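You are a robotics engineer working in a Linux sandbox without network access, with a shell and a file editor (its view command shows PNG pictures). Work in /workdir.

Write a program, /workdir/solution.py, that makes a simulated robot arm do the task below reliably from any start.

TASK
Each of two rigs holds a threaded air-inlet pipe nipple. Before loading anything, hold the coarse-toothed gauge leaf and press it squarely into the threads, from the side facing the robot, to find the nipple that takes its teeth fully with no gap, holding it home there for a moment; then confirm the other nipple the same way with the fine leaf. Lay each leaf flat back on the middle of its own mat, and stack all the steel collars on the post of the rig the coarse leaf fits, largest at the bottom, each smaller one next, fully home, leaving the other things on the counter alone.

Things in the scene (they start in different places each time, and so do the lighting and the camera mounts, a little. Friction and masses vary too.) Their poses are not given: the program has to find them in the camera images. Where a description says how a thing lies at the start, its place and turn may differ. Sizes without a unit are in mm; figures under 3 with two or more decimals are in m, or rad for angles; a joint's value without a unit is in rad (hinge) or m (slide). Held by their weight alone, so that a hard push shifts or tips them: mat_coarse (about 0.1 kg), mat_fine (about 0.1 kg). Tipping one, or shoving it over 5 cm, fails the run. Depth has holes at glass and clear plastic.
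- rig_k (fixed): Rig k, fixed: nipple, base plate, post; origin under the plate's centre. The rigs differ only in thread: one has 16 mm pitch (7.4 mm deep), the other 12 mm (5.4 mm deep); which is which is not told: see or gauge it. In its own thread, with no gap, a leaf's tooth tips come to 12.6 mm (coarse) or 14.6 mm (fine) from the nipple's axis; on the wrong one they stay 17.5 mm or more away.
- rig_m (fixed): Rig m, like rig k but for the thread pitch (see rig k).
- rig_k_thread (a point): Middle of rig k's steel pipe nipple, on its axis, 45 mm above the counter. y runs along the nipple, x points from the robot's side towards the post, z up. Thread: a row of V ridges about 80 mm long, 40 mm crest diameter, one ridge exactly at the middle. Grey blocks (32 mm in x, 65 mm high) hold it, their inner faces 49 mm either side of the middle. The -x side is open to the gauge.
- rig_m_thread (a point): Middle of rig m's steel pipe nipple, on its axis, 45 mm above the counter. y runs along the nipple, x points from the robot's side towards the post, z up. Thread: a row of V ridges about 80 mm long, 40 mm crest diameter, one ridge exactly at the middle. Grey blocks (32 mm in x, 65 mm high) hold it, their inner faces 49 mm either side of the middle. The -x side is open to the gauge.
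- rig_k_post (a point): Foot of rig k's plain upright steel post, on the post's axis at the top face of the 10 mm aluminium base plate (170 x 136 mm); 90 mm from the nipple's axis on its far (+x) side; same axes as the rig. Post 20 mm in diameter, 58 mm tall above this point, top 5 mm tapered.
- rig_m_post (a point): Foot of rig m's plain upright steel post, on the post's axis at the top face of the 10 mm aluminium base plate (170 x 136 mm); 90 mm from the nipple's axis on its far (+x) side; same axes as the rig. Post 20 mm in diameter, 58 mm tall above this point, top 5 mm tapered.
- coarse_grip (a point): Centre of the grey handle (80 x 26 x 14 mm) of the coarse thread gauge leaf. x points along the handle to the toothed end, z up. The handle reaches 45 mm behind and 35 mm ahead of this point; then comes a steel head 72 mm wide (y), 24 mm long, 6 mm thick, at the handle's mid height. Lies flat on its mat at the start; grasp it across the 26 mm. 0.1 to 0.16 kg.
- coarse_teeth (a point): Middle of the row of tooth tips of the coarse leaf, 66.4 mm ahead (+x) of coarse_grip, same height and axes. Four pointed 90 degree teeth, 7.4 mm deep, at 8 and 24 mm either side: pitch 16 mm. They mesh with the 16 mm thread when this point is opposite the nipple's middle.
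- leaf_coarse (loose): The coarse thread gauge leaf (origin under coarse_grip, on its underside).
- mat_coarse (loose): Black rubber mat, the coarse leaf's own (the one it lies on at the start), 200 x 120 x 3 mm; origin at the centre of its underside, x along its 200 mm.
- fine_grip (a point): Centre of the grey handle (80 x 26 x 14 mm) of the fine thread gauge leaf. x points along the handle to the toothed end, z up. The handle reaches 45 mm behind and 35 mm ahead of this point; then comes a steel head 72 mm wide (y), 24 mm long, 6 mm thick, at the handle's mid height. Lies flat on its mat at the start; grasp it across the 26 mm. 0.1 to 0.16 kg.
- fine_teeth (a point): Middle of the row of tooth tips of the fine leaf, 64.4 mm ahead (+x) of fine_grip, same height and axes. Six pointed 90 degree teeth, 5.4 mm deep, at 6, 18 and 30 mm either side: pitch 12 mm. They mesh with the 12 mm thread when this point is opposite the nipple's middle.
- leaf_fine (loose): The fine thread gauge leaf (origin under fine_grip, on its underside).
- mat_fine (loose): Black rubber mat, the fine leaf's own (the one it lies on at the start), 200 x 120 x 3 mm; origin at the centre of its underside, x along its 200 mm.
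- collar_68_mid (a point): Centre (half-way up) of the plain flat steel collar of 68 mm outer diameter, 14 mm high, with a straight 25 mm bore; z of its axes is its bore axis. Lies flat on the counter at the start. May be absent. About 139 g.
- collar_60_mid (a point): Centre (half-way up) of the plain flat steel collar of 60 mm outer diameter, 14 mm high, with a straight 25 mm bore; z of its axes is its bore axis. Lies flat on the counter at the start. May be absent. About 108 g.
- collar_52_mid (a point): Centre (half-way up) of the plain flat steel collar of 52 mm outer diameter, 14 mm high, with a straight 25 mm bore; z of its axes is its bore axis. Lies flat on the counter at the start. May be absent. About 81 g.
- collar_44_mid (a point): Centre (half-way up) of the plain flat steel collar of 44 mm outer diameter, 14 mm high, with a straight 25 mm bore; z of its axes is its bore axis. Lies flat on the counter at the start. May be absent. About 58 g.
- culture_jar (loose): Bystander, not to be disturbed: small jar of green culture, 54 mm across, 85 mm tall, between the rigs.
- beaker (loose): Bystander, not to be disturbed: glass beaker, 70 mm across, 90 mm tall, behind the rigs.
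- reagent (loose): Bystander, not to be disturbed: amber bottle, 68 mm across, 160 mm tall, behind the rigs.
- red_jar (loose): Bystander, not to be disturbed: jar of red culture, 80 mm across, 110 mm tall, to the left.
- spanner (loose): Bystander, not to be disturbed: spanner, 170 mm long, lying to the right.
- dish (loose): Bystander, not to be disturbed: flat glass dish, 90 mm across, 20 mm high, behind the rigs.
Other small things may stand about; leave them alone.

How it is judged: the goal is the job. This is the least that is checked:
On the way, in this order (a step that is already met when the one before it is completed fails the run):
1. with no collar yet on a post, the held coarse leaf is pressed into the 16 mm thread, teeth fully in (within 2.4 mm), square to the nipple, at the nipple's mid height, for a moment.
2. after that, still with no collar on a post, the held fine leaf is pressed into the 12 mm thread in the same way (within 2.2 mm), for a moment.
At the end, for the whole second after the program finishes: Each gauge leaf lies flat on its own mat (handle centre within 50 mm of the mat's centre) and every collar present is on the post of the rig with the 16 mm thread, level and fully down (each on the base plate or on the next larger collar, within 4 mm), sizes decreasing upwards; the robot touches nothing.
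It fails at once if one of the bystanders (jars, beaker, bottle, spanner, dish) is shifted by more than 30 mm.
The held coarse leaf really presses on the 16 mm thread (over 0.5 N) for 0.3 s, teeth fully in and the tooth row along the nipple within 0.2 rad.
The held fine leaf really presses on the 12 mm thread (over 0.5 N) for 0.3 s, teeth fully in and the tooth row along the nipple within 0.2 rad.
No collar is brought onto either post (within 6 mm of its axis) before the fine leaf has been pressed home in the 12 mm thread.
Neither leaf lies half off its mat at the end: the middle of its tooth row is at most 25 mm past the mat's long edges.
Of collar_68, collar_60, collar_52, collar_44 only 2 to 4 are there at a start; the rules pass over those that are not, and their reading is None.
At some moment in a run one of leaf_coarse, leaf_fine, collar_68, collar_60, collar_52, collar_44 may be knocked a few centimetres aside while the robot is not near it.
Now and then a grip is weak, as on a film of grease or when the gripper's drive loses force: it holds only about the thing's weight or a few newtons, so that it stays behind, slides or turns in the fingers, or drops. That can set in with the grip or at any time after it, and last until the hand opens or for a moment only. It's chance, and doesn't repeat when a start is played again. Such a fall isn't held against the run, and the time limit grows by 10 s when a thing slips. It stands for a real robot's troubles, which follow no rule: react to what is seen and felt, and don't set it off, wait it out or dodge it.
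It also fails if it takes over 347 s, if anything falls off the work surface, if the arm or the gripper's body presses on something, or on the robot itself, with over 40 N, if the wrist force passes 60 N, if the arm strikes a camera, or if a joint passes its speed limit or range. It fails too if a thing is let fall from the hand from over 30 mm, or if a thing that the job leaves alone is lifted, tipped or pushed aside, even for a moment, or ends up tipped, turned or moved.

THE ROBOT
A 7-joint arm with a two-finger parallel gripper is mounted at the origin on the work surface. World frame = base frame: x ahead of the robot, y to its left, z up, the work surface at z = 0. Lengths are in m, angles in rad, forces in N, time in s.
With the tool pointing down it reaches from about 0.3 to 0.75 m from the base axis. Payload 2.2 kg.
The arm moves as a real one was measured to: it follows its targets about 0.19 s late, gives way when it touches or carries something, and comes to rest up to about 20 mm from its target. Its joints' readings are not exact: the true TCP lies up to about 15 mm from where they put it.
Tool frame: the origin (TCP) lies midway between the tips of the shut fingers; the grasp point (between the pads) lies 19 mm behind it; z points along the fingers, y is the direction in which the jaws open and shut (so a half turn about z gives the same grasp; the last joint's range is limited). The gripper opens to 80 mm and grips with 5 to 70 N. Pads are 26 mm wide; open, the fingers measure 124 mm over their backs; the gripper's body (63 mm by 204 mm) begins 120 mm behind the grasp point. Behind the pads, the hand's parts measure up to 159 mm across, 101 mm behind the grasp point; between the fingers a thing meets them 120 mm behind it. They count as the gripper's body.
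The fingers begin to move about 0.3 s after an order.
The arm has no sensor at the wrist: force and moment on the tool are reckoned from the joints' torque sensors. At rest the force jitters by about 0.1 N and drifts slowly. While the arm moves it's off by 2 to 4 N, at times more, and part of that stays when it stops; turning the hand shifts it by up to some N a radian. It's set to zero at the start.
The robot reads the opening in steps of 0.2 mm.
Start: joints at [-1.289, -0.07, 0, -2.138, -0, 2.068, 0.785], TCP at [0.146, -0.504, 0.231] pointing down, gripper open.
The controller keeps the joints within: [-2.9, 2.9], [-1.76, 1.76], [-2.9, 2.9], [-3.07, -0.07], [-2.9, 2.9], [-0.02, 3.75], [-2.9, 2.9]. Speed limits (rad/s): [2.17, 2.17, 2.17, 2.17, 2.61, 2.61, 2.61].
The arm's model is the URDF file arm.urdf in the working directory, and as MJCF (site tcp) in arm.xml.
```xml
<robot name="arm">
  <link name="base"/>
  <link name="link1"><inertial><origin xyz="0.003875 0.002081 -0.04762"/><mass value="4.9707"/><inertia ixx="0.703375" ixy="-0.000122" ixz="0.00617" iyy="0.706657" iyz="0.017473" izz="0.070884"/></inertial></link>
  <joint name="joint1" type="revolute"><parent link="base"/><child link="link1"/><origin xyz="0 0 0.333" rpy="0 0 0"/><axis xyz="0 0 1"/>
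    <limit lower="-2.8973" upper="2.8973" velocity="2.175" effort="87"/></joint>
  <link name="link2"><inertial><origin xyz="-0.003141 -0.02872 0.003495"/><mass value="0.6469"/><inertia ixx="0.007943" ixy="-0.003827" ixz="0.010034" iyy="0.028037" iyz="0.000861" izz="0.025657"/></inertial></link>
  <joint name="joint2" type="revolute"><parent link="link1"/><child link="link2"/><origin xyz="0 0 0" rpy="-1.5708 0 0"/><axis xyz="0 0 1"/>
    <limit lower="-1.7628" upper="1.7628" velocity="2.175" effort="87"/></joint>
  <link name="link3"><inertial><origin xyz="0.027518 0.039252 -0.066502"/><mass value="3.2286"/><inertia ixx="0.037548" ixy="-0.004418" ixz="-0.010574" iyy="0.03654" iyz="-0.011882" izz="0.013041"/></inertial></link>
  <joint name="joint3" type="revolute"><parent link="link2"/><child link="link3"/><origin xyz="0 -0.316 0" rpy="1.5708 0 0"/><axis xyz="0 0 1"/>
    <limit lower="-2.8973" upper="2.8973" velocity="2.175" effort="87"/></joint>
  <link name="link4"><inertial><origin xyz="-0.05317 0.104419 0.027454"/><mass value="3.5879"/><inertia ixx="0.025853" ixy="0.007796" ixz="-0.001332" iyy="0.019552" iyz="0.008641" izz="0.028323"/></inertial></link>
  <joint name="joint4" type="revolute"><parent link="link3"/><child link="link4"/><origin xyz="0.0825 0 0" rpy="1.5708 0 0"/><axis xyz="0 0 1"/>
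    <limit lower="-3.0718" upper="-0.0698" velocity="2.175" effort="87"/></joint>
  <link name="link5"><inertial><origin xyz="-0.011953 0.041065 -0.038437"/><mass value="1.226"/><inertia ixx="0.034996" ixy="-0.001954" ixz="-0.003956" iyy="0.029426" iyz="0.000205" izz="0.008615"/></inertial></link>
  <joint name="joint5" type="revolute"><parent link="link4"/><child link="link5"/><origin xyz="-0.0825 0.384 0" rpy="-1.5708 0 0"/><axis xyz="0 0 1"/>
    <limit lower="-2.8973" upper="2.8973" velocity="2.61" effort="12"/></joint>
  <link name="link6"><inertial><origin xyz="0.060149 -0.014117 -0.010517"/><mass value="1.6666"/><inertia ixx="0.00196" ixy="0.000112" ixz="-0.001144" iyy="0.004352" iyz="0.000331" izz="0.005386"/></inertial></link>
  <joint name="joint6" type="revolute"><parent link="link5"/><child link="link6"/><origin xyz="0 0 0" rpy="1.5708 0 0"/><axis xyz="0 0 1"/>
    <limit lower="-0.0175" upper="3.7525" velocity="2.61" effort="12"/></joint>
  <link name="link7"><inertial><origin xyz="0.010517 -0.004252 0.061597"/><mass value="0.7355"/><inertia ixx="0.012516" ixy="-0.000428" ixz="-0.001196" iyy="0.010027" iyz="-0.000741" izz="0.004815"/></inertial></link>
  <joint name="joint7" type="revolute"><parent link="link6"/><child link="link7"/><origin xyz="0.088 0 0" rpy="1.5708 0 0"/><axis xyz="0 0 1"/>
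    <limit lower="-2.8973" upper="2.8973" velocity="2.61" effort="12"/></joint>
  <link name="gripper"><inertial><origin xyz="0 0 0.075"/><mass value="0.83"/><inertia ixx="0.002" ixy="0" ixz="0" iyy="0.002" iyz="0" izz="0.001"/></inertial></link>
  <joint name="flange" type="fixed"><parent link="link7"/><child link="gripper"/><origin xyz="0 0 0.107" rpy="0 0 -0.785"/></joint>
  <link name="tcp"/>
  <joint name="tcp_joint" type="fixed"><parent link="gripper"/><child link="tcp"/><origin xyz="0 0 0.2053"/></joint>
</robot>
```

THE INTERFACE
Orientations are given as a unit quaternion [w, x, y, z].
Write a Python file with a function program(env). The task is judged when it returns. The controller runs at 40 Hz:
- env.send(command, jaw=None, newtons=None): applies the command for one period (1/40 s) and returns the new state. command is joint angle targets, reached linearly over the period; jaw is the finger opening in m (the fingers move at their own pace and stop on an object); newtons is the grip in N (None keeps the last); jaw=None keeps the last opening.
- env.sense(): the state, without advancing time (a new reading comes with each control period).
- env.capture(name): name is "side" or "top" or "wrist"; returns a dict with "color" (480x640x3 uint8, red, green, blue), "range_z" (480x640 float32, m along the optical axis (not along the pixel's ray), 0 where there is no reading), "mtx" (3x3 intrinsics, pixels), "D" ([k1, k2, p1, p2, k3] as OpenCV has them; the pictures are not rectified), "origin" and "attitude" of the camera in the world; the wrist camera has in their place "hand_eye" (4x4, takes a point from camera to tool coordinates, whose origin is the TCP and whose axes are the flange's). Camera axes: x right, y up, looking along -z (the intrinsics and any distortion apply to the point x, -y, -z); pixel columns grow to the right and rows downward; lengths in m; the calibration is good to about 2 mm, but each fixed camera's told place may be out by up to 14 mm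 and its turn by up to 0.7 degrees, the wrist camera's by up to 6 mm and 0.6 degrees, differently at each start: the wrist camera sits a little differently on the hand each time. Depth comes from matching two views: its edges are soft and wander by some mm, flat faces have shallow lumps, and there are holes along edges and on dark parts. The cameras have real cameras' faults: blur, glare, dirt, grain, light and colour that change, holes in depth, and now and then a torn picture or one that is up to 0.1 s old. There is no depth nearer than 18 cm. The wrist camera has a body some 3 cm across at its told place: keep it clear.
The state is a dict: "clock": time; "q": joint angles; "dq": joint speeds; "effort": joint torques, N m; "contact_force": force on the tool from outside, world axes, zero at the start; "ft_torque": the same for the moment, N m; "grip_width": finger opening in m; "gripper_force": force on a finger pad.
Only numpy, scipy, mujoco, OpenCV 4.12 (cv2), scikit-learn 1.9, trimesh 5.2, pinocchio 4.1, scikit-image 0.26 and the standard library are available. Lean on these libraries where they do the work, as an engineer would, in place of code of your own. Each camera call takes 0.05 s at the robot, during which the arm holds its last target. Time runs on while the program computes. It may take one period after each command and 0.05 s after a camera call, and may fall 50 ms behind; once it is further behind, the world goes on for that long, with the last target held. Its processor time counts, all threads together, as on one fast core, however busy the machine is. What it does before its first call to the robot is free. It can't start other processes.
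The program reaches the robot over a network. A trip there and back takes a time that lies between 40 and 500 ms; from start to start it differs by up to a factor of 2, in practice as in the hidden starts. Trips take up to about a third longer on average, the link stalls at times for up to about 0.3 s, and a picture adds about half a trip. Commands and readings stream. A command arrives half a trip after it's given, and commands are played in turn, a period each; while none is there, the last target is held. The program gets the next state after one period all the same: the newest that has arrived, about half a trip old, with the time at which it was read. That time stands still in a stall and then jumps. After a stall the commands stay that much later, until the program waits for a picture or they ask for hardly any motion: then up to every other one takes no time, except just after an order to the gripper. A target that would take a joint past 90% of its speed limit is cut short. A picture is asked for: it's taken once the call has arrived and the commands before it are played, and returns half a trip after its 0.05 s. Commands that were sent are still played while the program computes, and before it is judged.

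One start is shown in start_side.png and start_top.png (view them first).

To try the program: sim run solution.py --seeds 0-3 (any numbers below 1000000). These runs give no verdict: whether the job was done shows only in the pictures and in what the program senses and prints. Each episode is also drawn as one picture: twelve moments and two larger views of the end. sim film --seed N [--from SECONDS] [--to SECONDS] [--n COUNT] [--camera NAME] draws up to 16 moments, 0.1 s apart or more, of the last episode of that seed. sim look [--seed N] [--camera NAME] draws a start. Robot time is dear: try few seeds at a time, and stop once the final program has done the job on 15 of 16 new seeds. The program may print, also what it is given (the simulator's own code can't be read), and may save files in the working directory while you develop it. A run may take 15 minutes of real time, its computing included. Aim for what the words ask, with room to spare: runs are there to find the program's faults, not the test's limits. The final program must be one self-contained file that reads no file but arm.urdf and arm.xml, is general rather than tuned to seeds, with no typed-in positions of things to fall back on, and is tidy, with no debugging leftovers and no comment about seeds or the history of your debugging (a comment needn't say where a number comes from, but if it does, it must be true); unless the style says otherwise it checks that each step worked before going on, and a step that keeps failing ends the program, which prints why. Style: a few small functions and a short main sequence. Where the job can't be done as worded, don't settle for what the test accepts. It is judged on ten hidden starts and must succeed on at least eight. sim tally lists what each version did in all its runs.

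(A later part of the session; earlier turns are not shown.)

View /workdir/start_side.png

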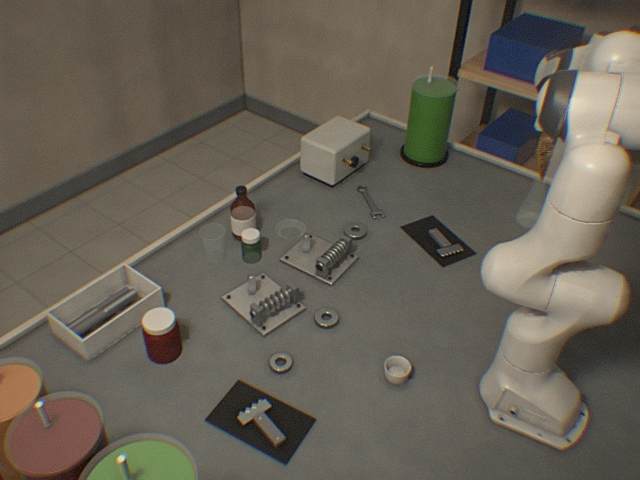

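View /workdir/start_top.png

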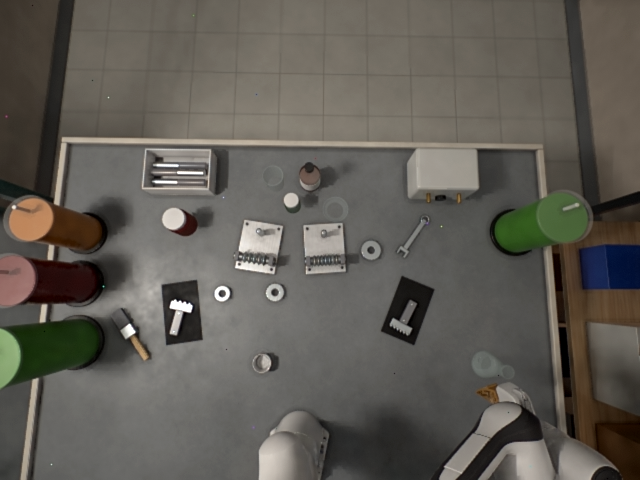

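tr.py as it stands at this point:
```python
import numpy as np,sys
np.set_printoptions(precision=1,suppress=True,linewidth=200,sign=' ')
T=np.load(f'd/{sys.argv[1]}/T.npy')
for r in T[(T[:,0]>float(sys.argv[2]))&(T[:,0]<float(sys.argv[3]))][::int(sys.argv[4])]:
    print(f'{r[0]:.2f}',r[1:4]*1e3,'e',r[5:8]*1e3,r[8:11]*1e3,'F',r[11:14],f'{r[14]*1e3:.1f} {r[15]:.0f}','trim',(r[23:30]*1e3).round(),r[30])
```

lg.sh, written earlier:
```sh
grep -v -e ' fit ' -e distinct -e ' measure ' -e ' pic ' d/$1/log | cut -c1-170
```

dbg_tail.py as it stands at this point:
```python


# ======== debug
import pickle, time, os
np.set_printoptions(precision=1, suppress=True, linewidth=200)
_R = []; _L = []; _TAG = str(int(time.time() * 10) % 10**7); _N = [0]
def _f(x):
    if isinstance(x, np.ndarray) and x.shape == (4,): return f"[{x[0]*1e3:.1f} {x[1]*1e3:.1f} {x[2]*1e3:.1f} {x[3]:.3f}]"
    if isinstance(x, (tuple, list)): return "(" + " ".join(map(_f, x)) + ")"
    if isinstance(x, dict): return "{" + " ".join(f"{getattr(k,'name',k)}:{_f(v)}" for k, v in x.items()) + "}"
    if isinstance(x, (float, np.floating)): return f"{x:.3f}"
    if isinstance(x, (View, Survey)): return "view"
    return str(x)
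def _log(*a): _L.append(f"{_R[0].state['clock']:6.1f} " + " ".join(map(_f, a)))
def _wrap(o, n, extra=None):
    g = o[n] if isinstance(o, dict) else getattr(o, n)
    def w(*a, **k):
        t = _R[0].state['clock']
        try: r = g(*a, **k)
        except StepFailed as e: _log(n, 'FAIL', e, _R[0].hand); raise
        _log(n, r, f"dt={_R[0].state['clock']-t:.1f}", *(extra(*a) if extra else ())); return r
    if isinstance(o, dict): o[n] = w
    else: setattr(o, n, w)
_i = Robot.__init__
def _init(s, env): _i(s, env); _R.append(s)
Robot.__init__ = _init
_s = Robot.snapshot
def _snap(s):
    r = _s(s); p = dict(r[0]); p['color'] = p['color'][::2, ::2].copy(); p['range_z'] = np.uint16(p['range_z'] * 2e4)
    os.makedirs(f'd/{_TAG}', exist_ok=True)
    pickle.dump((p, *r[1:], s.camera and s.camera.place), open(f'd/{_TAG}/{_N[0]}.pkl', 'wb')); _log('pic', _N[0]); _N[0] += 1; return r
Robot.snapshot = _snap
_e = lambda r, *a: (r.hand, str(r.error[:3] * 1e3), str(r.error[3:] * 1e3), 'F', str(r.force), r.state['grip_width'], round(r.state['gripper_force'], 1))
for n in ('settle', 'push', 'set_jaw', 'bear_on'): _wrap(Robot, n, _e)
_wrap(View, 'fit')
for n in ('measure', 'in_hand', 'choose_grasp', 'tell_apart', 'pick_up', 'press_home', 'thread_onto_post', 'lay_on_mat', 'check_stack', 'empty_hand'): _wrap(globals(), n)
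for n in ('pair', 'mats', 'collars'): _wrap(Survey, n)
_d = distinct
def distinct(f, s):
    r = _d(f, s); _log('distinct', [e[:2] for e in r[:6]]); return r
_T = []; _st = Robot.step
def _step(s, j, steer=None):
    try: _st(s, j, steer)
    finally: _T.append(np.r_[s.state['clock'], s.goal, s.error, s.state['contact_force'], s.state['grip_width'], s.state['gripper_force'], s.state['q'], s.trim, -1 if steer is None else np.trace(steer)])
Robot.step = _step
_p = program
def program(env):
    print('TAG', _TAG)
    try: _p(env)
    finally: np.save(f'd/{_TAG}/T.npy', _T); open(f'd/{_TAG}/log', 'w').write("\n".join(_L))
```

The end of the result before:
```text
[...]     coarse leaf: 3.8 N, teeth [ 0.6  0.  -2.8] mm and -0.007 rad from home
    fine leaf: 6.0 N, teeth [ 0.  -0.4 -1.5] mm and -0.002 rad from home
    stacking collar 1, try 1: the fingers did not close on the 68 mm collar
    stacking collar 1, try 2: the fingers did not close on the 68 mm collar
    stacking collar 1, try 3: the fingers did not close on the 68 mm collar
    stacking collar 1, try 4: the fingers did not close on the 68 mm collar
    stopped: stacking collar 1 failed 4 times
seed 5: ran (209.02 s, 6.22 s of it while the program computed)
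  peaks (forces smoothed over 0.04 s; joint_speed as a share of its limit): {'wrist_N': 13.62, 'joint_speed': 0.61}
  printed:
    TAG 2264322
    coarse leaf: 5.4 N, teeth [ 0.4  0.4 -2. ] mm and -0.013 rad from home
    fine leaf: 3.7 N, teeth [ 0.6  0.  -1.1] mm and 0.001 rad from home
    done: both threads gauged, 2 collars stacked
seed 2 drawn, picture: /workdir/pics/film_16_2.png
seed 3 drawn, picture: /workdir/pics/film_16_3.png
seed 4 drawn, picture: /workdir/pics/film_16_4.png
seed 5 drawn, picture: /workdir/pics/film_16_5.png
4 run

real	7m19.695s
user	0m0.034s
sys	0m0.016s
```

```bash
cd /workdir; sed -i "s/_TAG = str(int(time.time() \* 10) % 10\*\*7)/_TAG = str(time.time_ns() \/\/ 1000 % 10**10)/" dbg_tail.py; bash lg.sh 2264319; echo; bash lg.sh 2264322
```

```text
  11.9 pair ([457.8 262.3 3.0 2.441] [482.6 -333.2 3.0 2.848]) dt=0.0
  11.9 mats ([437.5 280.4 3.0 -0.412] [477.8 -329.7 3.0 0.130]) dt=0.0
  11.9 pair ([561.4 -153.7 0.0 0.009] [615.7 118.1 0.0 0.099]) dt=0.0
  11.9 collars {0.068:[433.1 -5.3 -0.3 -0.000] 0.052000000000000005:[506.4 110.2 -0.1 -0.000] 0.044:[453.7 -108.7 -0.4 0.000]} dt=0.0
  18.4 tell_apart {fine:(1 [619.3 122.7 0.0 0.108]) coarse:(0 [561.2 -149.7 0.0 0.018])} dt=6.5
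  22.5 tell_apart {coarse:(1 [486.1 -331.1 3.0 2.859]) fine:(0 [455.4 267.2 3.0 2.457])} dt=4.1
  25.1 choose_grasp [8.0 0.0 5.0 0.000] dt=0.0
  32.9 settle None dt=1.5 [478.2 -334.4 27.0 2.853] [-1.7  0.9  1.1] [1.4 1.2 0.1] F [2.8 4.5 1.2] 0.044 0.000
  37.6 settle None dt=4.0 [477.1 -331.3 7.7 2.855] [-0.7 -2.2  0.4] [-1.9 -1.  -1.6] F [ 5.   4.9 -1.6] 0.044 0.000
  38.6 set_jaw 0.023 dt=1.0 [474.7 -333.2 7.5 2.850] [ 1.7 -0.3  0.6] [-2.6 -2.1  3.1] F [5.3 4.5 1. ] 0.023 50.000
  39.7 in_hand [-9.6 -0.1 -4.4 0.006] dt=0.0
  39.7 pick_up [-9.6 -0.1 -4.4 0.006] dt=17.2
  46.2 in_hand [-9.8 -0.0 -4.8 0.004] dt=0.0
  50.9 settle None dt=4.0 [470.4 -150.3 45.2 0.015] [-2.6  0.9 -2.4] [-3.1  0.6  0.6] F [ 4.2 -0.1 -3.4] 0.023 50.000
  51.2 in_hand [-9.7 0.1 -4.5 0.004] dt=0.0
  55.5 settle None dt=4.0 [474.4 -151.2 43.4 0.022] [-1.3  1.2 -0.9] [-0.5 -0.1  0.2] F [ 3.6  0.3 -1.8] 0.023 50.000
  59.3 bear_on None dt=2.0 [493.4 -149.7 40.3 0.021] [-2.3  0.1  2.1] [ 1.2 -0.3  1. ] F [-2.  -2.  -0.1] 0.023 50.000
  60.4 press_home FAIL the coarse leaf does not sit home in the thread [492.8 -150.0 39.1 0.019]
  67.6 push True dt=1.2 [477.0 -333.8 7.4 2.854] [-0.6  0.3  0.7] [ 0.1  0.1 -0.7] F [3.2 5.9 5.5] 0.023 50.000
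  68.7 set_jaw 0.035 dt=0.9 [476.3 -334.2 7.1 2.853] [ 0.2  0.7 -0.7] [ 0.4 -0.7  0.6] F [4.9 5.8 2.4] 0.035 0.100
  70.7 empty_hand None dt=10.3
  83.9 collars {0.052000000000000005:[502.6 110.4 -0.2 0.000] 0.068:[433.4 -4.7 -0.2 -0.000] 0.044:[454.5 -108.9 -0.3 0.000]} dt=0.0
  83.9 pair ([457.2 262.0 3.0 2.441] [488.2 -336.2 3.0 2.836]) dt=0.0
  88.2 choose_grasp [8.0 0.0 5.0 0.000] dt=0.0
  96.0 settle None dt=1.5 [480.1 -335.8 26.9 2.861] [-1.4  1.4  1.1] [ 2.1  0.7 -0.1] F [4.6 4.7 0.3] 0.044 0.000
  99.7 settle None dt=3.0 [480.1 -334.9 7.3 2.861] [-1.5  0.6  0.8] [1.  1.5 0.5] F [3.8 6.5 1.7] 0.044 0.100
 100.8 set_jaw 0.024 dt=1.1 [479.4 -334.5 7.3 2.861] [-0.8  0.2  0.8] [ 0.  -0.3  0.6] F [4.7 4.5 0.9] 0.024 50.000
 102.2 in_hand [-7.0 -0.1 -4.0 0.003] dt=0.0
 102.2 pick_up [-7.0 -0.1 -4.0 0.003] dt=18.3
 108.8 in_hand [-7.2 0.2 -4.5 -0.000] dt=0.0
 110.7 settle None dt=1.2 [466.6 -150.2 42.1 0.019] [-1.4  0.7  0.4] [-0.7 -0.2  0.2] F [ 3.8  0.1 -2. ] 0.023 50.000
 111.0 in_hand [-7.3 0.0 -4.2 0.003] dt=0.0
 115.4 settle None dt=4.0 [474.2 -150.2 44.5 0.021] [-2.1  0.6 -2.3] [-1.5  0.6 -0.7] F [ 3.4  1.6 -3. ] 0.023 50.000
 119.2 bear_on None dt=2.0 [490.8 -149.9 40.5 0.018] [-0.6  0.7  1.6] [-4.6 -7.6  2.9] F [-1.6 -1.7 -3.1] 0.023 50.000
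 120.3 press_home [-7.2 0.0 -4.5 -0.003] dt=18.1
 123.8 push True dt=1.2 [480.3 -329.4 7.2 0.133] [-0.3 -0.1  0.9] [-2.   3.2 -0.2] F [ 1.9 -0.1  6. ] 0.023 50.200
 124.9 set_jaw 0.035 dt=0.9 [481.5 -327.8 7.1 0.136] [-1.6 -1.6 -0.9] [-3.1  5.8 -3.5] F [3.1 0.1 1. ] 0.035 0.200
 126.7 lay_on_mat None dt=6.4
 129.6 choose_grasp [8.0 0.0 5.0 0.000] dt=0.0
 136.1 settle None dt=1.6 [451.8 268.5 26.4 2.455] [-0.6 -0.5  1.6] [ 0.5 -1.8 -1.1] F [5.3 4.1 0.9] 0.044 0.000
 139.0 settle None dt=2.2 [452.6 268.9 6.9 2.454] [-1.5 -0.9  1.1] [-0.9  3.9  0.5] F [6.1 2.6 1. ] 0.044 0.300
 140.0 set_jaw 0.024 dt=1.0 [451.0 268.7 7.0 2.455] [ 0.1 -0.7  1. ] [-0.2 -1.  -0.5] F [4.8 4.9 1.4] 0.024 50.000
 141.3 in_hand [-8.8 0.0 -7.6 0.001] dt=0.0
 141.3 pick_up [-8.8 0.0 -7.6 0.001] dt=14.6
 146.7 in_hand [-8.7 0.1 -7.8 0.001] dt=0.0
 151.3 settle None dt=4.1 [526.7 116.9 48.3 0.111] [-2.  -1.2 -2.5] [ 0.8 -1.2 -0.7] F [ 3.3 -1.4 -0.6] 0.020 50.000
 152.0 in_hand [-8.8 0.0 -7.9 0.001] dt=0.0
 156.3 settle None dt=4.0 [534.0 117.6 47.4 0.115] [-2.  -1.3 -1.5] [ 0.3 -0.1 -1.4] F [ 5.2 -0.8 -1.5] 0.020 50.000
 160.1 bear_on None dt=2.0 [550.2 116.6 45.0 0.113] [-0.3  1.8  0.9] [-0.1 -0.6  0.5] F [-1.3  0.7 -0.4] 0.020 50.000
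 161.2 press_home [-8.9 0.3 -8.1 -0.004] dt=19.9
 165.5 push True dt=1.3 [441.8 278.6 8.3 -0.409] [-0.8  0.   1.3] [0.9 5.5 1.2] F [-0.  -0.8  6.1] 0.020 50.000
 166.5 set_jaw 0.032 dt=0.9 [442.7 276.9 7.6 -0.412] [-1.7  1.7 -0.3] [3.1 8.6 4.4] F [ 3.3 -0.8  1.2] 0.032 0.000
 168.3 lay_on_mat None dt=7.1
 179.1 collars {0.068:[433.0 -5.2 -0.2 -0.000] 0.052000000000000005:[506.1 110.1 -0.1 -0.000] 0.044:[453.8 -108.5 -0.7 0.000]} dt=0.0
 179.1 pair ([435.0 276.9 3.0 5.859] [468.9 -329.9 3.0 0.119]) dt=0.0
 182.2 choose_grasp [0.0 0.0 5.0 0.003] dt=0.0
 187.0 settle None dt=2.0 [438.2 1.5 25.5 0.002] [-1.9  1.4 -0.5] [0.6 1.6 1.5] F [ 4.2 -0.4 -1.2] 0.080 0.000
 190.1 settle None dt=2.5 [435.1 2.8 3.5 0.002] [1.2 0.1 1.4] [-1.1 -0.3  1.3] F [ 6.4 -0.1  1.1] 0.080 0.200
 191.0 set_jaw 0.061 dt=0.9 [434.8 2.8 3.5 0.001] [1.5 0.1 1.5] [-2.3  4.4  1.6] F [6.1 0.5 0.5] 0.061 50.000
 191.0 pick_up FAIL the fingers did not close on the 68 mm collar [434.8 2.8 3.5 0.001]
 192.8 push True dt=1.4 [436.3 3.7 3.4 0.011] [-1.4 -1.5 -0.4] [ 0.5  5.2 -7.6] F [2.3 0.5 3.7] 0.061 50.200
 193.8 set_jaw 0.073 dt=0.8 [442.4 1.7 3.0 -0.004] [-6.1  1.2 -0.6] [-2.  11.9  6.7] F [4.5 0.2 1.8] 0.073 0.500
 195.9 empty_hand None dt=4.9
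 206.9 collars {0.068:[442.1 -5.5 -0.1 0.000] 0.044:[453.4 -108.5 -0.5 -0.000] 0.052000000000000005:[506.3 110.9 -0.2 -0.000]} dt=0.0
 206.9 pair ([434.8 276.9 3.0 5.859] [469.4 -330.3 3.0 0.115]) dt=0.0
 210.2 choose_grasp [0.0 0.0 5.0 -0.000] dt=0.0
 214.7 settle None dt=1.8 [446.5 -0.3 25.2 -0.003] [-1.9  1.7 -0.3] [0.5 1.9 2.9] F [ 4.6 -0.5 -1.2] 0.080 0.000
 216.3 settle None dt=1.0 [443.9 2.8 3.6 0.001] [ 0.7 -1.4  1.3] [-0.9 -2.  -1.4] F [3.4 0.6 1.8] 0.080 0.100
 217.2 set_jaw 0.061 dt=0.8 [444.9 1.8 4.1 -0.000] [-0.3 -0.4  0.9] [-0.6  0.   0.2] F [1.3 0.6 1.7] 0.061 50.000
 217.2 pick_up FAIL the fingers did not close on the 68 mm collar [444.9 1.8 4.1 -0.000]
 219.0 push True dt=1.3 [447.0 -0.6 3.9 -0.001] [-2.8  1.2 -1. ] [ 0.9  9.9 -0.1] F [ 2.  -0.1  4.2] 0.061 50.100
 220.0 set_jaw 0.073 dt=0.8 [449.6 0.5 3.2 -0.003] [-4.9  0.9 -0.3] [-0.3 11.1  2.4] F [ 4.4 -0.3  1. ] 0.073 0.400
 222.1 empty_hand None dt=4.9
 233.3 collars {0.068:[447.2 -8.3 -0.5 0.000] 0.044:[453.2 -108.4 -0.5 -0.000] 0.052000000000000005:[506.2 110.7 -0.1 0.000]} dt=0.0
 233.3 pair ([465.7 -327.1 3.0 0.118] [434.7 276.8 3.0 5.855]) dt=0.0
 236.4 choose_grasp [0.0 0.0 5.0 -0.005] dt=0.0
 241.0 settle None dt=2.0 [452.6 -2.4 25.6 -0.007] [-1.9  1.5 -0.7] [0.7 1.4 2. ] F [ 4.  -0.3 -0.7] 0.080 0.000
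 242.7 settle None dt=1.1 [450.7 -0.0 4.5 -0.005] [-0.  -0.9  0.5] [-0.7 -0.8 -0.6] F [2.6 1.6 0.5] 0.080 0.000
 243.6 set_jaw 0.061 dt=1.0 [451.0 -0.6 4.6 -0.005] [-0.3 -0.3  0.3] [-0.3 -0.1 -0. ] F [3.2 0.3 0.1] 0.061 50.000
 243.6 pick_up FAIL the fingers did not close on the 68 mm collar [451.0 -0.6 4.6 -0.005]
 245.3 push True dt=1.2 [450.9 -3.3 4.5 -0.006] [-1.3  1.2 -0.4] [ 1.5  6.  -0.6] F [ 2.9 -0.1  3.4] 0.061 50.000
 246.4 set_jaw 0.073 dt=0.8 [455.3 -3.1 3.6 -0.009] [-4.5  2.2 -0.1] [ 0.4 11.2  3.9] F [ 3.5 -0.1  1.3] 0.073 0.200
 248.4 empty_hand None dt=4.8
 259.3 collars {0.068:[453.8 -10.8 -0.6 0.000] 0.052000000000000005:[506.2 111.0 -0.1 -0.000] 0.044:[453.9 -108.6 -0.6 0.000]} dt=0.0
 259.3 pair ([435.2 277.2 3.0 5.856] [469.3 -329.8 3.0 0.117]) dt=0.0
 262.8 choose_grasp [0.0 0.0 5.0 -0.012] dt=0.0
 267.1 settle None dt=1.7 [458.0 -4.0 25.1 -0.013] [-1.7 -0.1 -0.1] [-0.3  3.3  0.7] F [ 2.6  1.1 -0.4] 0.080 0.000
 268.6 settle None dt=0.8 [456.3 -3.6 4.9 -0.011] [-0.  -0.5  0.1] [-0.1 -2.4 -1. ] F [3.2 1.5 0.4] 0.080 0.000
 269.4 set_jaw 0.061 dt=0.9 [457.1 -3.4 5.0 -0.011] [-0.8 -0.6 -0.1] [-0.6  0.5 -0.4] F [ 3.   1.5 -0.8] 0.061 50.000
 269.4 pick_up FAIL the fingers did not close on the 68 mm collar [457.1 -3.4 5.0 -0.011]
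 271.2 push True dt=1.3 [458.0 -6.4 4.9 -0.013] [-2.5  1.3 -1.1] [1.3 9.3 0.3] F [2.2 0.1 4.8] 0.061 50.000
 272.2 set_jaw 0.073 dt=0.8 [460.5 -6.0 3.7 -0.015] [-4.2  1.9  0.1] [0.8 8.7 3.2] F [4.5 0.3 2.1] 0.073 0.100
 274.3 empty_hand None dt=4.9

  12.6 pair ([359.5 -452.4 3.0 -0.065] [413.0 277.3 3.0 3.701]) dt=0.0
  12.6 mats ([353.9 -454.8 3.0 -0.022] [381.5 247.2 3.0 0.520]) dt=0.0
  12.6 pair ([485.1 100.9 0.0 -0.063] [543.9 -165.3 0.0 -0.198]) dt=0.0
  12.6 collars {0.068:[507.6 -312.7 0.1 -0.000] 0.044:[527.6 300.1 -1.0 0.000]} dt=0.0
  18.6 tell_apart {fine:(0 [487.3 108.3 0.0 -0.051]) coarse:(1 [547.6 -161.2 0.0 -0.185])} dt=6.0
  31.3 tell_apart {fine:(0 [363.8 -449.9 3.0 -0.049]) coarse:(1 [412.2 282.9 3.0 3.716])} dt=12.8
  32.8 choose_grasp [8.0 0.0 5.0 0.000] dt=0.0
  41.1 settle None dt=2.1 [410.8 275.7 27.3 -2.570] [-0.8  0.1  0.7] [ 1.4  2.  -1.3] F [ 5.  -1.8  1. ] 0.044 0.000
  42.8 settle None dt=1.0 [410.1 275.8 7.9 -2.572] [-0.2 -0.1  0.1] [ 1.1 -0.3  0.6] F [ 2.2 -1.7  0.2] 0.044 0.000
  43.7 set_jaw 0.023 dt=0.8 [410.3 276.1 7.8 -2.573] [-0.3 -0.4  0.2] [ 0.3 -0.1  1.4] F [ 2.4 -1.8 -1. ] 0.023 50.000
  44.7 in_hand [-7.4 0.2 -5.1 0.000] dt=0.0
  44.7 pick_up [-7.4 0.2 -5.1 0.000] dt=13.4
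  51.2 in_hand [-7.8 0.3 -4.8 -0.001] dt=0.0
  55.8 settle None dt=4.0 [451.3 -142.0 41.3 -0.182] [2.7 0.1 1.5] [ 0.8 -0.5  1.6] F [-1.5 -2.4 -1.7] 0.023 50.000
  56.2 in_hand [-7.8 0.3 -4.9 -0.001] dt=0.0
  60.6 settle None dt=4.0 [461.5 -143.1 42.4 -0.178] [ 0.  -0.4  0.5] [ 0.2 -1.  -1.2] F [-2.3 -2.3 -2. ] 0.023 50.000
  64.4 bear_on None dt=2.0 [479.2 -146.7 41.0 -0.180] [0.  0.  1.9] [-0.2 -1.8  0.7] F [-8.2 -4.1 -1.2] 0.023 50.000
  65.5 press_home [-7.8 0.4 -5.3 -0.009] dt=20.8
  69.9 push True dt=1.3 [382.3 247.3 6.8 0.530] [ 1.5  0.8 -0.6] [-3.7  4.7 -1.5] F [-3.5 -5.5  5.3] 0.023 50.000
  71.1 set_jaw 0.035 dt=1.0 [382.6 247.1 6.0 0.519] [ 1.4  1.2 -0.2] [-5.3  5.3  9.6] F [-2.3 -4.5 -0.1] 0.035 0.000
  73.1 lay_on_mat None dt=7.6
  82.4 choose_grasp [8.0 0.0 5.0 0.000] dt=0.0
  89.6 settle None dt=4.0 [371.1 -454.4 30.6 -0.050] [-0.8  2.2 -2.7] [-2.4  2.6  4.2] F [-2.5 -1.6 -0.9] 0.044 0.000
  91.5 settle None dt=1.2 [370.6 -452.8 7.3 -0.045] [-0.3  0.5  0.7] [-0.2 -0.5 -0.4] F [-2.8 -1.3 -0.5] 0.044 0.000
  92.5 set_jaw 0.023 dt=1.0 [371.6 -453.9 7.9 -0.047] [-1.3  1.7  0. ] [4.4 2.1 1. ] F [-1.7 -1.6 -1.7] 0.023 50.000
  93.6 in_hand [-9.2 0.2 -4.8 -0.005] dt=0.0
  93.6 pick_up [-9.2 0.2 -4.8 -0.005] dt=20.5
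  97.9 in_hand [-9.2 0.5 -6.1 -0.013] dt=0.0
 100.8 settle None dt=2.4 [394.0 116.3 45.5 -0.041] [-1.4 -0.8 -1.4] [1.  0.9 4.2] F [-2.3 -2.5 -1.4] 0.023 50.000
 101.2 in_hand [-9.1 0.3 -5.0 -0.008] dt=0.0
 102.7 settle None dt=1.2 [398.8 115.2 43.0 -0.039] [-0.6 -0.3  0. ] [-0.3 -1.2  1.8] F [-2.7 -2.1 -1.8] 0.023 50.000
 106.5 bear_on None dt=2.0 [418.0 113.6 43.0 -0.040] [-1.8  0.4  0. ] [-4.   1.8  3.1] F [-6.5 -0.9 -1.2] 0.023 50.000
 107.6 press_home [-9.2 0.3 -5.1 -0.006] dt=14.0
 116.0 push True dt=1.1 [359.0 -456.2 8.6 -0.016] [-1.   1.1  2. ] [0.9 4.  0.6] F [-3.3 -0.5  4.6] 0.023 50.000
 117.0 set_jaw 0.035 dt=0.9 [360.2 -454.6 7.0 -0.013] [-2.2 -0.5  0.5] [-0.9  5.6 -2.5] F [-2.3 -3.5  0.5] 0.035 0.000
 118.8 lay_on_mat None dt=11.2
 130.3 collars {0.068:[507.7 -311.8 -0.1 0.000] 0.044:[543.9 264.0 -0.5 0.000]} dt=0.0
 130.3 pair ([346.1 -453.5 3.0 -0.044] [378.5 237.0 3.0 0.527]) dt=0.0
 134.6 choose_grasp [0.0 0.0 5.0 -0.345] dt=0.0
 139.3 settle None dt=2.1 [513.8 -310.3 24.4 -0.344] [-0.  -0.4  0.5] [-0.8 -0.8 -1.2] F [-0.6 -1.5 -1.7] 0.080 0.000
 143.9 settle None dt=4.0 [514.5 -309.6 4.1 -0.343] [-0.7 -1.1  0.8] [ 0.6  0.7 -2.3] F [-1.2 -1.7  0. ] 0.080 0.000
 144.9 set_jaw 0.063 dt=1.0 [513.0 -308.5 2.5 -0.342] [ 0.8 -2.1  2.4] [ 2.4  1.2 -2.7] F [ 0.1 -1.7 -0.5] 0.063 50.100
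 146.1 in_hand [2.0 0.2 -2.7 0.345] dt=0.0
 146.1 pick_up [2.0 0.2 -2.7 0.345] dt=15.8
 148.3 in_hand [2.4 0.2 -2.7 -0.000] dt=0.0
 152.8 settle None dt=4.0 [632.5 -179.3 77.9 -0.183] [ 1.3 -1.2  2.9] [-1.   0.4  0.4] F [-1.4 -1.9 -1. ] 0.063 50.100
 153.0 in_hand [2.4 -0.0 -2.7 -0.000] dt=0.0
 157.3 settle None dt=4.0 [636.6 -180.7 76.5 -0.184] [-2.4  0.6 -1.8] [-1.2 -0.3  1.4] F [-2.6 -2.3 -1.7] 0.063 50.100
 158.2 push False dt=0.9 [629.8 -179.1 67.5 -0.184] [ 4.4 -1.1 -4.8] [-0.5 -0.1  1.8] F [-0.1 -1.1 -1.3] 0.063 50.100
 161.7 push False dt=3.4 [634.0 -182.4 11.4 -0.182] [  0.2   2.3 -16.7] [ 1.9  4.7 -0.1] F [-3.2  0.2  4.9] 0.063 50.300
 163.3 set_jaw 0.075 dt=0.8 [637.1 -183.2 15.2 -0.182] [-2.9  3.1 -4.9] [-2.5 -4.6 -0.1] F [-2.8 -2.4 -1.5] 0.075 0.000
 164.3 thread_onto_post None dt=18.2
 165.5 check_stack None dt=1.2
 167.8 choose_grasp [0.0 0.0 5.0 0.456] dt=0.0
 172.0 settle None dt=1.5 [545.3 267.9 24.9 0.459] [-1.8  0.6 -0.1] [ 1.4  2.6 -2.5] F [-2.6 -3.9 -1. ] 0.062 0.000
 175.0 settle None dt=2.3 [543.4 269.6 4.7 0.456] [ 0.1 -1.1  0.2] [-0.9 -0.5  0.1] F [ 0.4 -3.2  0.5] 0.062 0.000
 175.9 set_jaw 0.039 dt=1.0 [543.1 268.9 4.4 0.456] [ 0.3 -0.4  0.5] [-0.  -1.   0.2] F [ 0.4 -3.8  0.4] 0.039 50.000
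 177.3 in_hand [0.4 0.0 -4.6 -0.456] dt=0.0
 177.3 pick_up [0.4 0.0 -4.6 -0.456] dt=11.8
 180.7 in_hand [0.3 0.1 -4.6 0.000] dt=0.0
 185.2 settle None dt=4.0 [637.2 -181.4 85.1 -0.180] [-1.7  0.8 -2.5] [ 0.1 -0.4  0.6] F [-2.8 -1.9 -1.1] 0.039 50.000
 185.5 in_hand [0.5 0.1 -4.6 0.000] dt=0.0
 187.6 settle None dt=1.9 [632.9 -180.5 76.4 -0.182] [0.9 0.1 0.2] [ 0.1 -0.9  0.1] F [-3.  -1.2 -0.9] 0.039 50.000
 188.5 push False dt=0.9 [633.8 -180.9 65.1 -0.182] [ 0.   0.6 -0.4] [ 1.  -0.3  0.4] F [-0.9 -1.2  1.3] 0.039 50.000
 191.1 push True dt=2.6 [637.4 -182.6 29.8 -0.182] [ -3.7   2.3 -17.6] [ 2.2 10.5  0. ] F [-4.5  0.5  8.6] 0.039 50.000
 193.1 set_jaw 0.051 dt=1.1 [638.1 -182.2 32.6 -0.181] [-4.4  1.9 -4. ] [-4.9 -9.7 -0.9] F [-1.1 -3.3  0.1] 0.051 0.000
 194.0 thread_onto_post None dt=16.7
 195.2 check_stack None dt=1.2
 206.9 collars {} dt=0.0
 206.9 pair ([348.0 -455.3 3.0 -0.044] [376.7 235.9 3.0 0.514]) dt=0.0
```

```bash
cd /workdir; python tr.py 2264322 148.3 158.5 4 | cut -c1-75,108-; echo; python tr.py 2264322 51.2 65 4| cut -c1-75,108-; python tr.py 2264322 20 31 12 | cut -c1-60; python tr.py 2264319 140 147 8 | cut -c1-110
```

```text
148.43 [ 634.  -177.6   92.5] e [ 1.2 -6.7 13.1] [-1.  -5.6  1.7] F [-2.7 --0.  6. -2.  2.  1.] 3.0
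148.54 [ 634.  -178.2   89.9] e [ 1.2 -6.7 13.1] [-1.  -5.5  1.7] F [-3.1 - 0.  7. -1.  1. -1.] 3.0
148.64 [ 633.9 -179.3   85.6] e [ 1.2 -6.7 13.1] [-1.  -5.5  1.7] F [-3.  - 0.  8. -0. -0. -4.] 3.0
148.74 [ 633.8 -180.2   81.8] e [ 1.1 -5.9 12.8] [-0.7 -4.6  2.9] F [-2.8 - 0.  9.  1. -1. -6.] 3.0
148.82 [ 633.8 -180.5   80.7] e [ 1.1 -4.  10. ] [ 0.1 -3.9  5.5] F [-1.5 - 1.  9.  1. -2. -8.] 3.0
148.94 [ 633.8 -180.5   80.7] e [ 1.7  0.8  6.2] [ 3.6 -3.1  3.5] F [-1.7 -.   1.  10.   2.  -4. -10.] 3.0
149.04 [ 633.8 -180.5   80.7] e [ 2.4  4.1  4.2] [ 5.1 -4.1  3.3] F [-1.2 -.   2.  11.   3.  -5. -11.] 3.0
149.14 [ 633.8 -180.5   80.7] e [ 3.3  5.9  3.9] [ 5.5 -5.9  2.6] F [-0.7 -.   3.  11.   4.  -6. -12.] 3.0
149.24 [ 633.8 -180.5   80.7] e [ 2.3  6.5  2.8] [ 6.2 -3.9  1.6] F [-0.9 -.   4.  11.   5.  -6. -11.] 3.0
149.34 [ 633.8 -180.5   80.7] e [ 0.4  6.3  0.8] [ 5.9 -2.5  0.8] F [-2.7 -.   5.  11.   6.  -6. -11.] 3.0
149.44 [ 633.8 -180.5   80.7] e [-1.2  5.7 -0.8] [ 5.3 -1.2  0. ] F [-0.5 -.   5.  10.   7.  -6. -11.] 3.0
149.53 [ 633.8 -180.5   80.7] e [-2.   5.1 -1.5] [ 4.8 -0.5 -0.8] F [-2.9 -.   6.   8.   8.  -5. -10.] 3.0
149.64 [ 633.8 -180.5   80.7] e [-2.4  3.8 -1.6] [ 4.1 -0.1 -2.5] F [-2.6 -.   6.   7.   8.  -4. -10.] 3.0
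149.74 [ 633.8 -180.5   80.7] e [-2.5  2.6 -1.3] [ 3.5 -0.4 -4.1] F [-1.8 - 7.  5.  9. -3. -9.] 3.0
149.84 [ 633.8 -180.5   80.7] e [-1.8  1.3  0. ] [ 3.  -0.8 -5.5] F [-1.7 - 7.  3.  9. -2. -9.] 3.0
149.94 [ 633.8 -180.5   80.7] e [-0.8  0.4  1.7] [ 3.2  0.1 -6.4] F [-1.9 - 7.  3.  9. -2. -8.] 3.0
150.04 [ 633.8 -180.5   80.7] e [-0.  -0.2  2.9] [ 2.9  0.  -6.6] F [-1.3 - 7.  2. 10. -3. -7.] 3.0
150.14 [ 633.8 -180.5   80.7] e [ 0.3 -0.5  3.4] [ 2.6  0.2 -6.4] F [-2.1 -.   7.   3.  10.  -4.  -7.] 3.0
150.24 [ 633.8 -180.5   80.7] e [ 0.4 -0.5  3.5] [ 2.2  0.1 -6. ] F [-1.8 -.   7.   3.  11.  -6.  -6.] 3.0
150.34 [ 633.8 -180.5   80.7] e [ 0.4 -0.6  3.5] [ 1.8  0.3 -5.6] F [-2.  -.   6.   4.  11.  -7.  -6.] 3.0
150.44 [ 633.8 -180.5   80.7] e [ 0.2 -0.6  3.3] [ 1.6  0.4 -5.3] F [-1.2 -.   6.   4.  11.  -8.  -5.] 3.0
150.54 [ 633.8 -180.5   80.7] e [-0.4 -0.4  2.3] [ 1.  -0.4 -5. ] F [-2.3 -.   6.   5.  11.  -9.  -4.] 3.0
150.64 [ 633.8 -180.5   80.7] e [-1.7 -0.2  0.5] [ 0.5 -0.6 -4.7] F [-2.4 -.   6.   4.  11. -10.  -4.] 3.0
150.74 [ 633.8 -180.5   80.7] e [-2.7  0.1 -0.8] [ 0.2 -0.2 -4.3] F [-1.9 -.   6.   3.  11.  -9.  -3.] 3.0
150.83 [ 633.8 -180.5   80.7] e [-3.1  0.2 -1.4] [-0.  -0.  -3.9] F [-1.8 -.   6.   1.  11.  -8.  -3.] 3.0
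150.93 [ 633.8 -180.5   80.7] e [-3.2  0.2 -1.4] [-0.2  0.1 -3.4] F [-1.2 -.   5.  -0.  11.  -7.  -2.] 3.0
151.04 [ 633.8 -180.5   80.7] e [-2.9  0.1 -1.1] [-0.6 -0.4 -2.7] F [-0.9 -.   5.  -2.  11.  -6.  -2.] 3.0
151.13 [ 633.8 -180.5   80.7] e [-1.9 -0.2  0.1] [-1.  -1.3 -2.1] F [-0.6 -.   5.  -4.  11.  -5.  -2.] 3.0
151.22 [ 633.8 -180.5   80.7] e [-1.  -0.4  1.6] [-0.6 -0.  -1.6] F [-2.6 -.   5.  -4.  11.  -5.  -1.] 3.0
151.34 [ 633.8 -180.5   80.7] e [ 0.1 -0.7  3. ] [-0.6  0.2 -1. ] F [-2.6 -.   5.  -4.  10.  -6.  -1.] 3.0
151.42 [ 633.8 -180.5   80.7] e [ 0.4 -0.7  3.5] [-0.6  0.3 -0.7] F [-2.9 -.   5.  -4.  10.  -7.  -1.] 3.0
151.53 [ 633.8 -180.5   80.7] e [ 0.5 -0.8  3.6] [-0.7  0.4 -0.3] F [-1.8 -.   4.  -4.  10.  -8.  -1.] 3.0
151.64 [ 633.8 -180.5   80.7] e [ 0.3 -0.7  3.2] [-0.6  1.1 -0.1] F [-2.1 -.   4.  -3.  10.  -9.  -1.] 3.0
151.74 [ 633.8 -180.5   80.7] e [ 0.  -0.6  2.2] [-0.3  2.3  0. ] F [-1.5 -.   4.  -3.  10. -10.  -1.] 3.0
151.84 [ 633.8 -180.5   80.7] e [-0.2 -0.6  0.9] [-0.8  0.9  0.1] F [-2.4 -.   4.  -2.  10. -11.  -1.] 3.0
151.94 [ 633.8 -180.5   80.7] e [-1.2 -0.4 -0.6] [-1.2  0.1  0.1] F [-1.2 -.   4.  -2.   9. -11.  -1.] 3.0
152.03 [ 633.8 -180.5   80.7] e [-1.9 -0.2 -1.6] [-1.3  0.2  0.2] F [-3.2 -.   4.  -3.   9. -11.  -1.] 3.0
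152.14 [ 633.8 -180.5   80.7] e [-2.3 -0.1 -2.2] [-1.4  0.   0.2] F [-1.8 -.   4.  -4.   9. -10.  -1.] 3.0
152.24 [ 633.8 -180.5   80.7] e [-2.3 -0.1 -2.2] [-1.4  0.1  0.3] F [-1.7 -.   4.  -6.   9.  -9.  -1.] 3.0
152.34 [ 633.8 -180.5   80.7] e [-2.2 -0.1 -2. ] [-1.5 -0.3  0.3] F [-0.5 -.   3.  -7.   9.  -7.  -1.] 3.0
152.44 [ 633.8 -180.5   80.7] e [-1.2 -0.4 -0.7] [-1.4 -0.3  0.4] F [-0.1 -.   3.  -8.   8.  -6.  -1.] 3.0
152.52 [ 633.8 -180.5   80.7] e [-0.3 -0.6  0.6] [-1.1  0.3  0.5] F [-1.1 -.   3.  -9.   8.  -6.  -1.] 3.0
152.63 [ 633.8 -180.5   80.7] e [ 0.9 -0.9  2.2] [-1.1  0.2  0.5] F [-1.6 -.   3.  -8.   8.  -7.  -1.] 3.0
152.72 [ 633.8 -180.5   80.7] e [ 1.2 -1.1  2.7] [-1.   0.3  0.5] F [-1.5 -.   3.  -8.   8.  -8.  -1.] 3.0
153.17 [ 633.8 -180.5   80.5] e [-0.4 -0.9 -0.4] [-1.2  0.5  0.1] F [-1.3 -.   3.  -7.   8.  -9.  -1.] 3.0
153.28 [ 634.1 -180.2   76.6] e [-1.1 -0.8 -1.4] [-1.2  0.6  0. ] F [-1.9 -.   3.  -7.   8.  -8.  -1.] 3.0
153.37 [ 634.2 -180.1   74.7] e [-1.3 -0.7 -1.6] [-1.2  0.5  0. ] F [-2.6 -.   3.  -7.   7.  -8.  -1.] 3.0
153.47 [ 634.2 -180.1   74.7] e [-1.3 -0.8 -1.8] [-1.3  0.5  0.1] F [-1.6 -.   2.  -8.   7.  -7.  -1.] 3.0
153.57 [ 634.2 -180.1   74.7] e [-0.6 -0.9 -4.6] [-1.8 -0.4  0.3] F [-1.3 -.   2.  -9.   7.  -6.  -1.] 3.0
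153.67 [ 634.2 -180.1   74.7] e [ 0.9 -1.2 -4.3] [-1.7 -0.3  0.3] F [-1.5 -.   2.  -9.   7.  -5.  -1.] 3.0
153.78 [ 634.2 -180.1   74.7] e [ 2.9 -1.8 -1.7] [-1.6 -0.3  0.4] F [-1.5 -.   2.  -8.   7.  -4.  -1.] 3.0
153.85 [ 634.2 -180.1   74.7] e [ 3.8 -2.  -0.5] [-1.6 -0.7  0.4] F [-0.1 -.   2.  -6.   6.  -4.  -1.] 3.0
153.97 [ 634.2 -180.1   74.7] e [ 4.3 -2.1  0.2] [-1.7 -1.   0.5] F [-0.1 -.   2.  -4.   6.  -5.  -2.] 3.0
154.07 [ 634.2 -180.1   74.7] e [ 4.3 -2.1  0.2] [-1.7 -1.   0.5] F [-0.4 -.   2.  -1.   6.  -5.  -2.] 3.0
154.18 [ 634.2 -180.1   74.7] e [ 3.9 -2.   0. ] [-1.5 -0.4  0.5] F [ 0.  -.   1.   1.   6.  -6.  -2.] 3.0
154.28 [ 634.2 -180.1   74.7] e [ 2.1 -1.5 -0.8] [-0.9  1.8  0.5] F [-2.2 -.   1.   3.   6.  -7.  -2.] 3.0
154.38 [ 634.2 -180.1   74.7] e [ 0.9 -1.2 -1.8] [-1.3  0.7  0.4] F [-0.3 -.   1.   4.   5.  -7.  -2.] 3.0
154.47 [ 634.2 -180.1   74.7] e [-0.3 -0.9 -2.6] [-1.5  0.3  0.3] F [-0.4 -.   1.   4.   5.  -7.  -2.] 3.0
154.57 [ 634.2 -180.1   74.7] e [-1.  -0.7 -2.9] [-1.5  0.2  0.3] F [-2.8 -.   1.   4.   5.  -6.  -2.] 3.0
154.66 [ 634.2 -180.1   74.7] e [-1.3 -0.6 -2.8] [-1.6  0.1  0.3] F [-3.1 -.   1.   3.   5.  -5.  -2.] 3.0
154.75 [ 634.2 -180.1   74.7] e [-1.1 -0.7 -2. ] [-1.9 -1.   0.3] F [-2.  - 1.  3.  5. -3. -2.] 3.0
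154.88 [ 634.2 -180.1   74.7] e [-0.7 -0.8 -0.4] [-2.3 -2.7  0.3] F [-2.  - 0.  2.  4. -2. -2.] 3.0
154.97 [ 634.2 -180.1   74.7] e [-0.9 -0.7  0.7] [-1.7 -0.8  0.3] F [-1.8 -.   0.   1.   4.  -2.  -2.] 3.0
155.07 [ 634.2 -180.1   74.7] e [-0.2 -0.9  1.9] [-1.2  0.5  0.4] F [-0.2  .   0.   1.   4.  -2.  -2.] 3.0
155.18 [ 634.2 -180.1   74.7] e [ 0.5 -1.   2.8] [-1.1  0.8  0.5] F [-0.2  .   0.   1.   4.  -2.  -2.] 3.0
155.28 [ 634.2 -180.1   74.7] e [ 0.7 -1.   3.1] [-0.8  1.3  0.6] F [-0.4 -.  -0.   2.   4.  -4.  -2.] 3.0
155.38 [ 634.2 -180.1   74.7] e [ 0.7 -0.9  3.1] [-0.8  1.3  0.7] F [-0.5 -.  -0.   3.   3.  -5.  -2.] 3.0
155.46 [ 634.2 -180.1   74.7] e [ 0.7 -0.8  3.1] [-0.7  1.3  0.9] F [-1.2 -.  -0.   3.   3.  -6.  -2.] 3.0
155.57 [ 634.2 -180.1   74.7] e [-0.1 -0.5  2. ] [-0.7  1.3  1. ] F [-2.1 -.  -0.   4.   3.  -8.  -3.] 3.0
155.68 [ 634.2 -180.1   74.7] e [-1.5  0.   0.1] [-0.8  1.2  1.1] F [-0.9 -.  -1.   4.   3.  -8.  -3.] 3.0
155.78 [ 634.2 -180.1   74.7] e [-2.6  0.4 -1.4] [-0.7  1.7  1.2] F [-1.5 -.  -1.   3.   3.  -8.  -3.] 3.0
155.86 [ 634.2 -180.1   74.7] e [-3.   0.6 -1.9] [-0.7  1.7  1.2] F [-1.2 -.  -1.   2.   2.  -7.  -3.] 3.0
155.97 [ 634.2 -180.1   74.7] e [-3.   0.7 -2. ] [-0.6  1.8  1.3] F [-1.8 -.  -1.   0.   2.  -6.  -3.] 3.0
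156.07 [ 634.2 -180.1   74.7] e [-2.8  0.6 -1.8] [-0.7  1.4  1.4] F [-1.2 -.  -1.  -1.   2.  -6.  -3.] 3.0
156.18 [ 634.2 -180.1   74.7] e [-1.6  0.3 -0.5] [-1.3 -0.8  1.4] F [-0.8 -.  -1.  -3.   2.  -5.  -3.] 3.0
156.26 [ 634.2 -180.1   74.7] e [-0.8  0.1  0.8] [-0.9  0.3  1.5] F [ 0.6 -.  -1.  -3.   2.  -4.  -3.] 3.0
156.38 [ 634.2 -180.1   74.7] e [ 0.4 -0.1  2.4] [-0.7  0.7  1.6] F [ 0.9 -.  -1.  -4.   2.  -5.  -3.] 3.0
156.47 [ 634.2 -180.1   74.7] e [ 0.9 -0.3  3. ] [-0.6  0.7  1.6] F [-1.1 -.  -1.  -3.   2.  -6.  -3.] 3.0
156.57 [ 634.2 -180.1   74.7] e [ 1.  -0.3  3.2] [-0.6  0.7  1.6] F [-0.1 -.  -1.  -2.   1.  -7.  -3.] 3.0
156.68 [ 634.2 -180.1   74.7] e [ 1.  -0.3  3.1] [-0.6  0.8  1.6] F [-0.7 -.  -1.  -2.   1.  -8.  -3.] 3.0
156.76 [ 634.2 -180.1   74.7] e [ 0.7 -0.2  2.7] [-0.5  1.3  1.6] F [-1.4 -.  -1.  -1.   1. -10.  -4.] 3.0
156.82 [ 634.2 -180.1   74.7] e [ 0.3 -0.1  2. ] [-0.8  0.5  1.6] F [ 0.5 -.  -1.  -0.   1. -10.  -4.] 3.0
156.82 [ 634.2 -180.1   74.7] e [ 0.3 -0.1  2. ] [-0.8  0.5  1.6] F [ 0.5 -.  -1.  -0.   1. -11.  -4.] 3.0
157.07 [ 634.2 -180.1   74.7] e [-2.3  0.5 -1.5] [-1.   0.3  1.4] F [-2.5 -.  -1.  -0.   1. -12.  -4.] 3.0
157.18 [ 634.2 -180.1   74.7] e [-2.5  0.6 -1.8] [-1.1  0.2  1.4] F [-2.6 -.  -1.  -2.   0. -11.  -4.] 3.0
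157.27 [ 634.2 -180.1   74.7] e [-2.4  0.6 -1.8] [-1.1 -0.1  1.4] F [-2.6 -.  -1.  -3.   0.  -9.  -4.] 3.0
157.38 [ 634.2 -180.1   74.2] e [-2.4  0.6 -1.8] [-1.2 -0.3  1.4] F [-2.5 -.  -1.  -5.   0.  -8.  -4.] 2.0
157.47 [ 634.2 -180.1   72.2] e [-2.4  0.6 -1.8] [-1.2 -0.4  1.4] F [-2.  -.  -1.  -6.  -0.  -8.  -4.] 2.0
157.57 [ 634.2 -180.1   70.2] e [-2.4  0.6 -1.8] [-1.3 -0.4  1.4] F [-1.9 -.  -1.  -8.  -0.  -7.  -4.] 2.0
157.67 [ 634.2 -180.1   68.2] e [-1.8  0.4 -1.6] [-1.3 -0.7  1.4] F [-2.1 -.  -1.  -9.  -0.  -6.  -4.] 2.0
157.78 [ 634.2 -180.1   66.2] e [-0.6  0.1 -1.7] [-0.7  0.6  1.5] F [ 0.3 -.  -1. -10.  -1.  -6.  -4.] 2.0
157.87 [ 634.2 -180.1   64.2] e [ 0.8 -0.2 -1.9] [-0.7  0.3  1.5] F [-1.5 -.  -1. -10.  -1.  -6.  -5.] 2.0
157.95 [ 634.2 -180.1   62.2] e [ 1.9 -0.5 -2.6] [-0.7 -0.1  1.6] F [-0.2 -.  -1.  -9.  -1.  -6.  -5.] 2.0
158.07 [ 634.2 -180.1   60.2] e [ 3.2 -0.8 -3. ] [-0.7 -0.3  1.7] F [ 0.6 -.  -1.  -8.  -1.  -7.  -5.] 2.0
158.16 [ 634.2 -180.1   58.2] e [ 3.9 -1.  -4.1] [-0.6 -0.2  1.7] F [ 0.1 -.  -1.  -6.  -1.  -7.  -5.] 2.0
158.25 [ 634.2 -180.1   56.2] e [ 4.6 -1.1 -5. ] [-0.5 -0.1  1.8] F [-0.6 -.  -1.  -4.  -1.  -8.  -5.] 0.0
158.38 [ 634.2 -180.1   54.2] e [ 4.3 -0.8 -5.9] [ 0.1  1.4  2.1] F [ 0.9 -.  -1.  -4.  -1.  -8.  -5.] 0.0
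158.47 [ 634.2 -180.1   52.2] e [ 3.7 -0.6 -6.9] [ 0.8  3.2  2.3] F [-0.  -.  -1.  -4.  -1.  -9.  -6.] 0.0

51.31 [ 447.8 -142.6   58. ] e [ 4.2  3.   8.6] [ 2.2 -5.8 14. ] F [-2.4 -23.  5. -7. 10. 12.] 3.0
51.41 [ 448.6 -142.5   55.9] e [ 4.2  3.   8.6] [ 2.2 -5.8 14. ] F [-2.3 -13.  6. -4.  8.  9.] 3.0
51.51 [ 450.2 -142.4   52.1] e [ 4.1  3.   8.6] [ 2.2 -5.8 14. ] F [-2.4 -13.  7. -2.  6.  6.] 3.0
51.60 [ 451.9 -142.1   47.8] e [ 3.2  3.2  7.9] [ 2.7 -4.3 13.6] F [-2.9 -04.  7.  1.  4.  3.] 3.0
51.70 [ 453.4 -142.    44.3] e [ 1.9  2.9  5.5] [ 2.2 -1.2 12.2] F [-1.6 -34.  8.  3.  1.  1.] 3.0
51.82 [ 454.  -141.9   42.8] e [ 1.1  1.4  3.3] [-0.1 -0.5  8.4] F [-2.2 -14.  8.  4. -1. -1.] 3.0
51.92 [ 454.  -141.9   42.8] e [ 0.8  0.2  1.8] [-1.2 -0.4  4. ] F [-4.  -24.  8.  3. -2. -1.] 3.0
52.02 [ 454.  -141.9   42.8] e [ 0.7 -0.7  1.5] [-2.4 -1.7  1.2] F [-2.4 -14.  9.  3. -3. -1.] 3.0
52.12 [ 454.  -141.9   42.8] e [-0.  -0.8  1.6] [-3.3 -3.2 -0.5] F [-3.  -24.  9.  1. -3. -0.] 3.0
52.22 [ 454.  -141.9   42.8] e [-1.9 -0.3  0.7] [-2.3 -0.8 -1.1] F [-3.1 -24.  8.  0. -2.  1.] 3.0
52.31 [ 454.  -141.9   42.8] e [-3.6  0.2 -0.4] [-1.1  1.8 -1.9] F [-1.5 -24.  7. -1. -2.  2.] 3.0
52.41 [ 454.  -141.9   42.8] e [-4.   0.3 -0.7] [-0.6  2.4 -2.2] F [-2.6 -33.  5. -2. -2.  3.] 3.0
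52.52 [ 454.  -141.9   42.8] e [-3.9  0.2 -0.6] [-0.5  2.2 -2.3] F [-1.2 -43.  4. -3. -2.  4.] 3.0
52.61 [ 454.  -141.9   42.8] e [-2.8 -0.2  0.2] [-0.9  0.5 -2.2] F [-1.9 -13.  3. -4. -1.  4.] 3.0
52.72 [ 454.  -141.9   42.8] e [-1.2 -0.4  1.3] [ 0.2  0.9 -1.8] F [-0.6 -23.  2. -4. -1.  5.] 3.0
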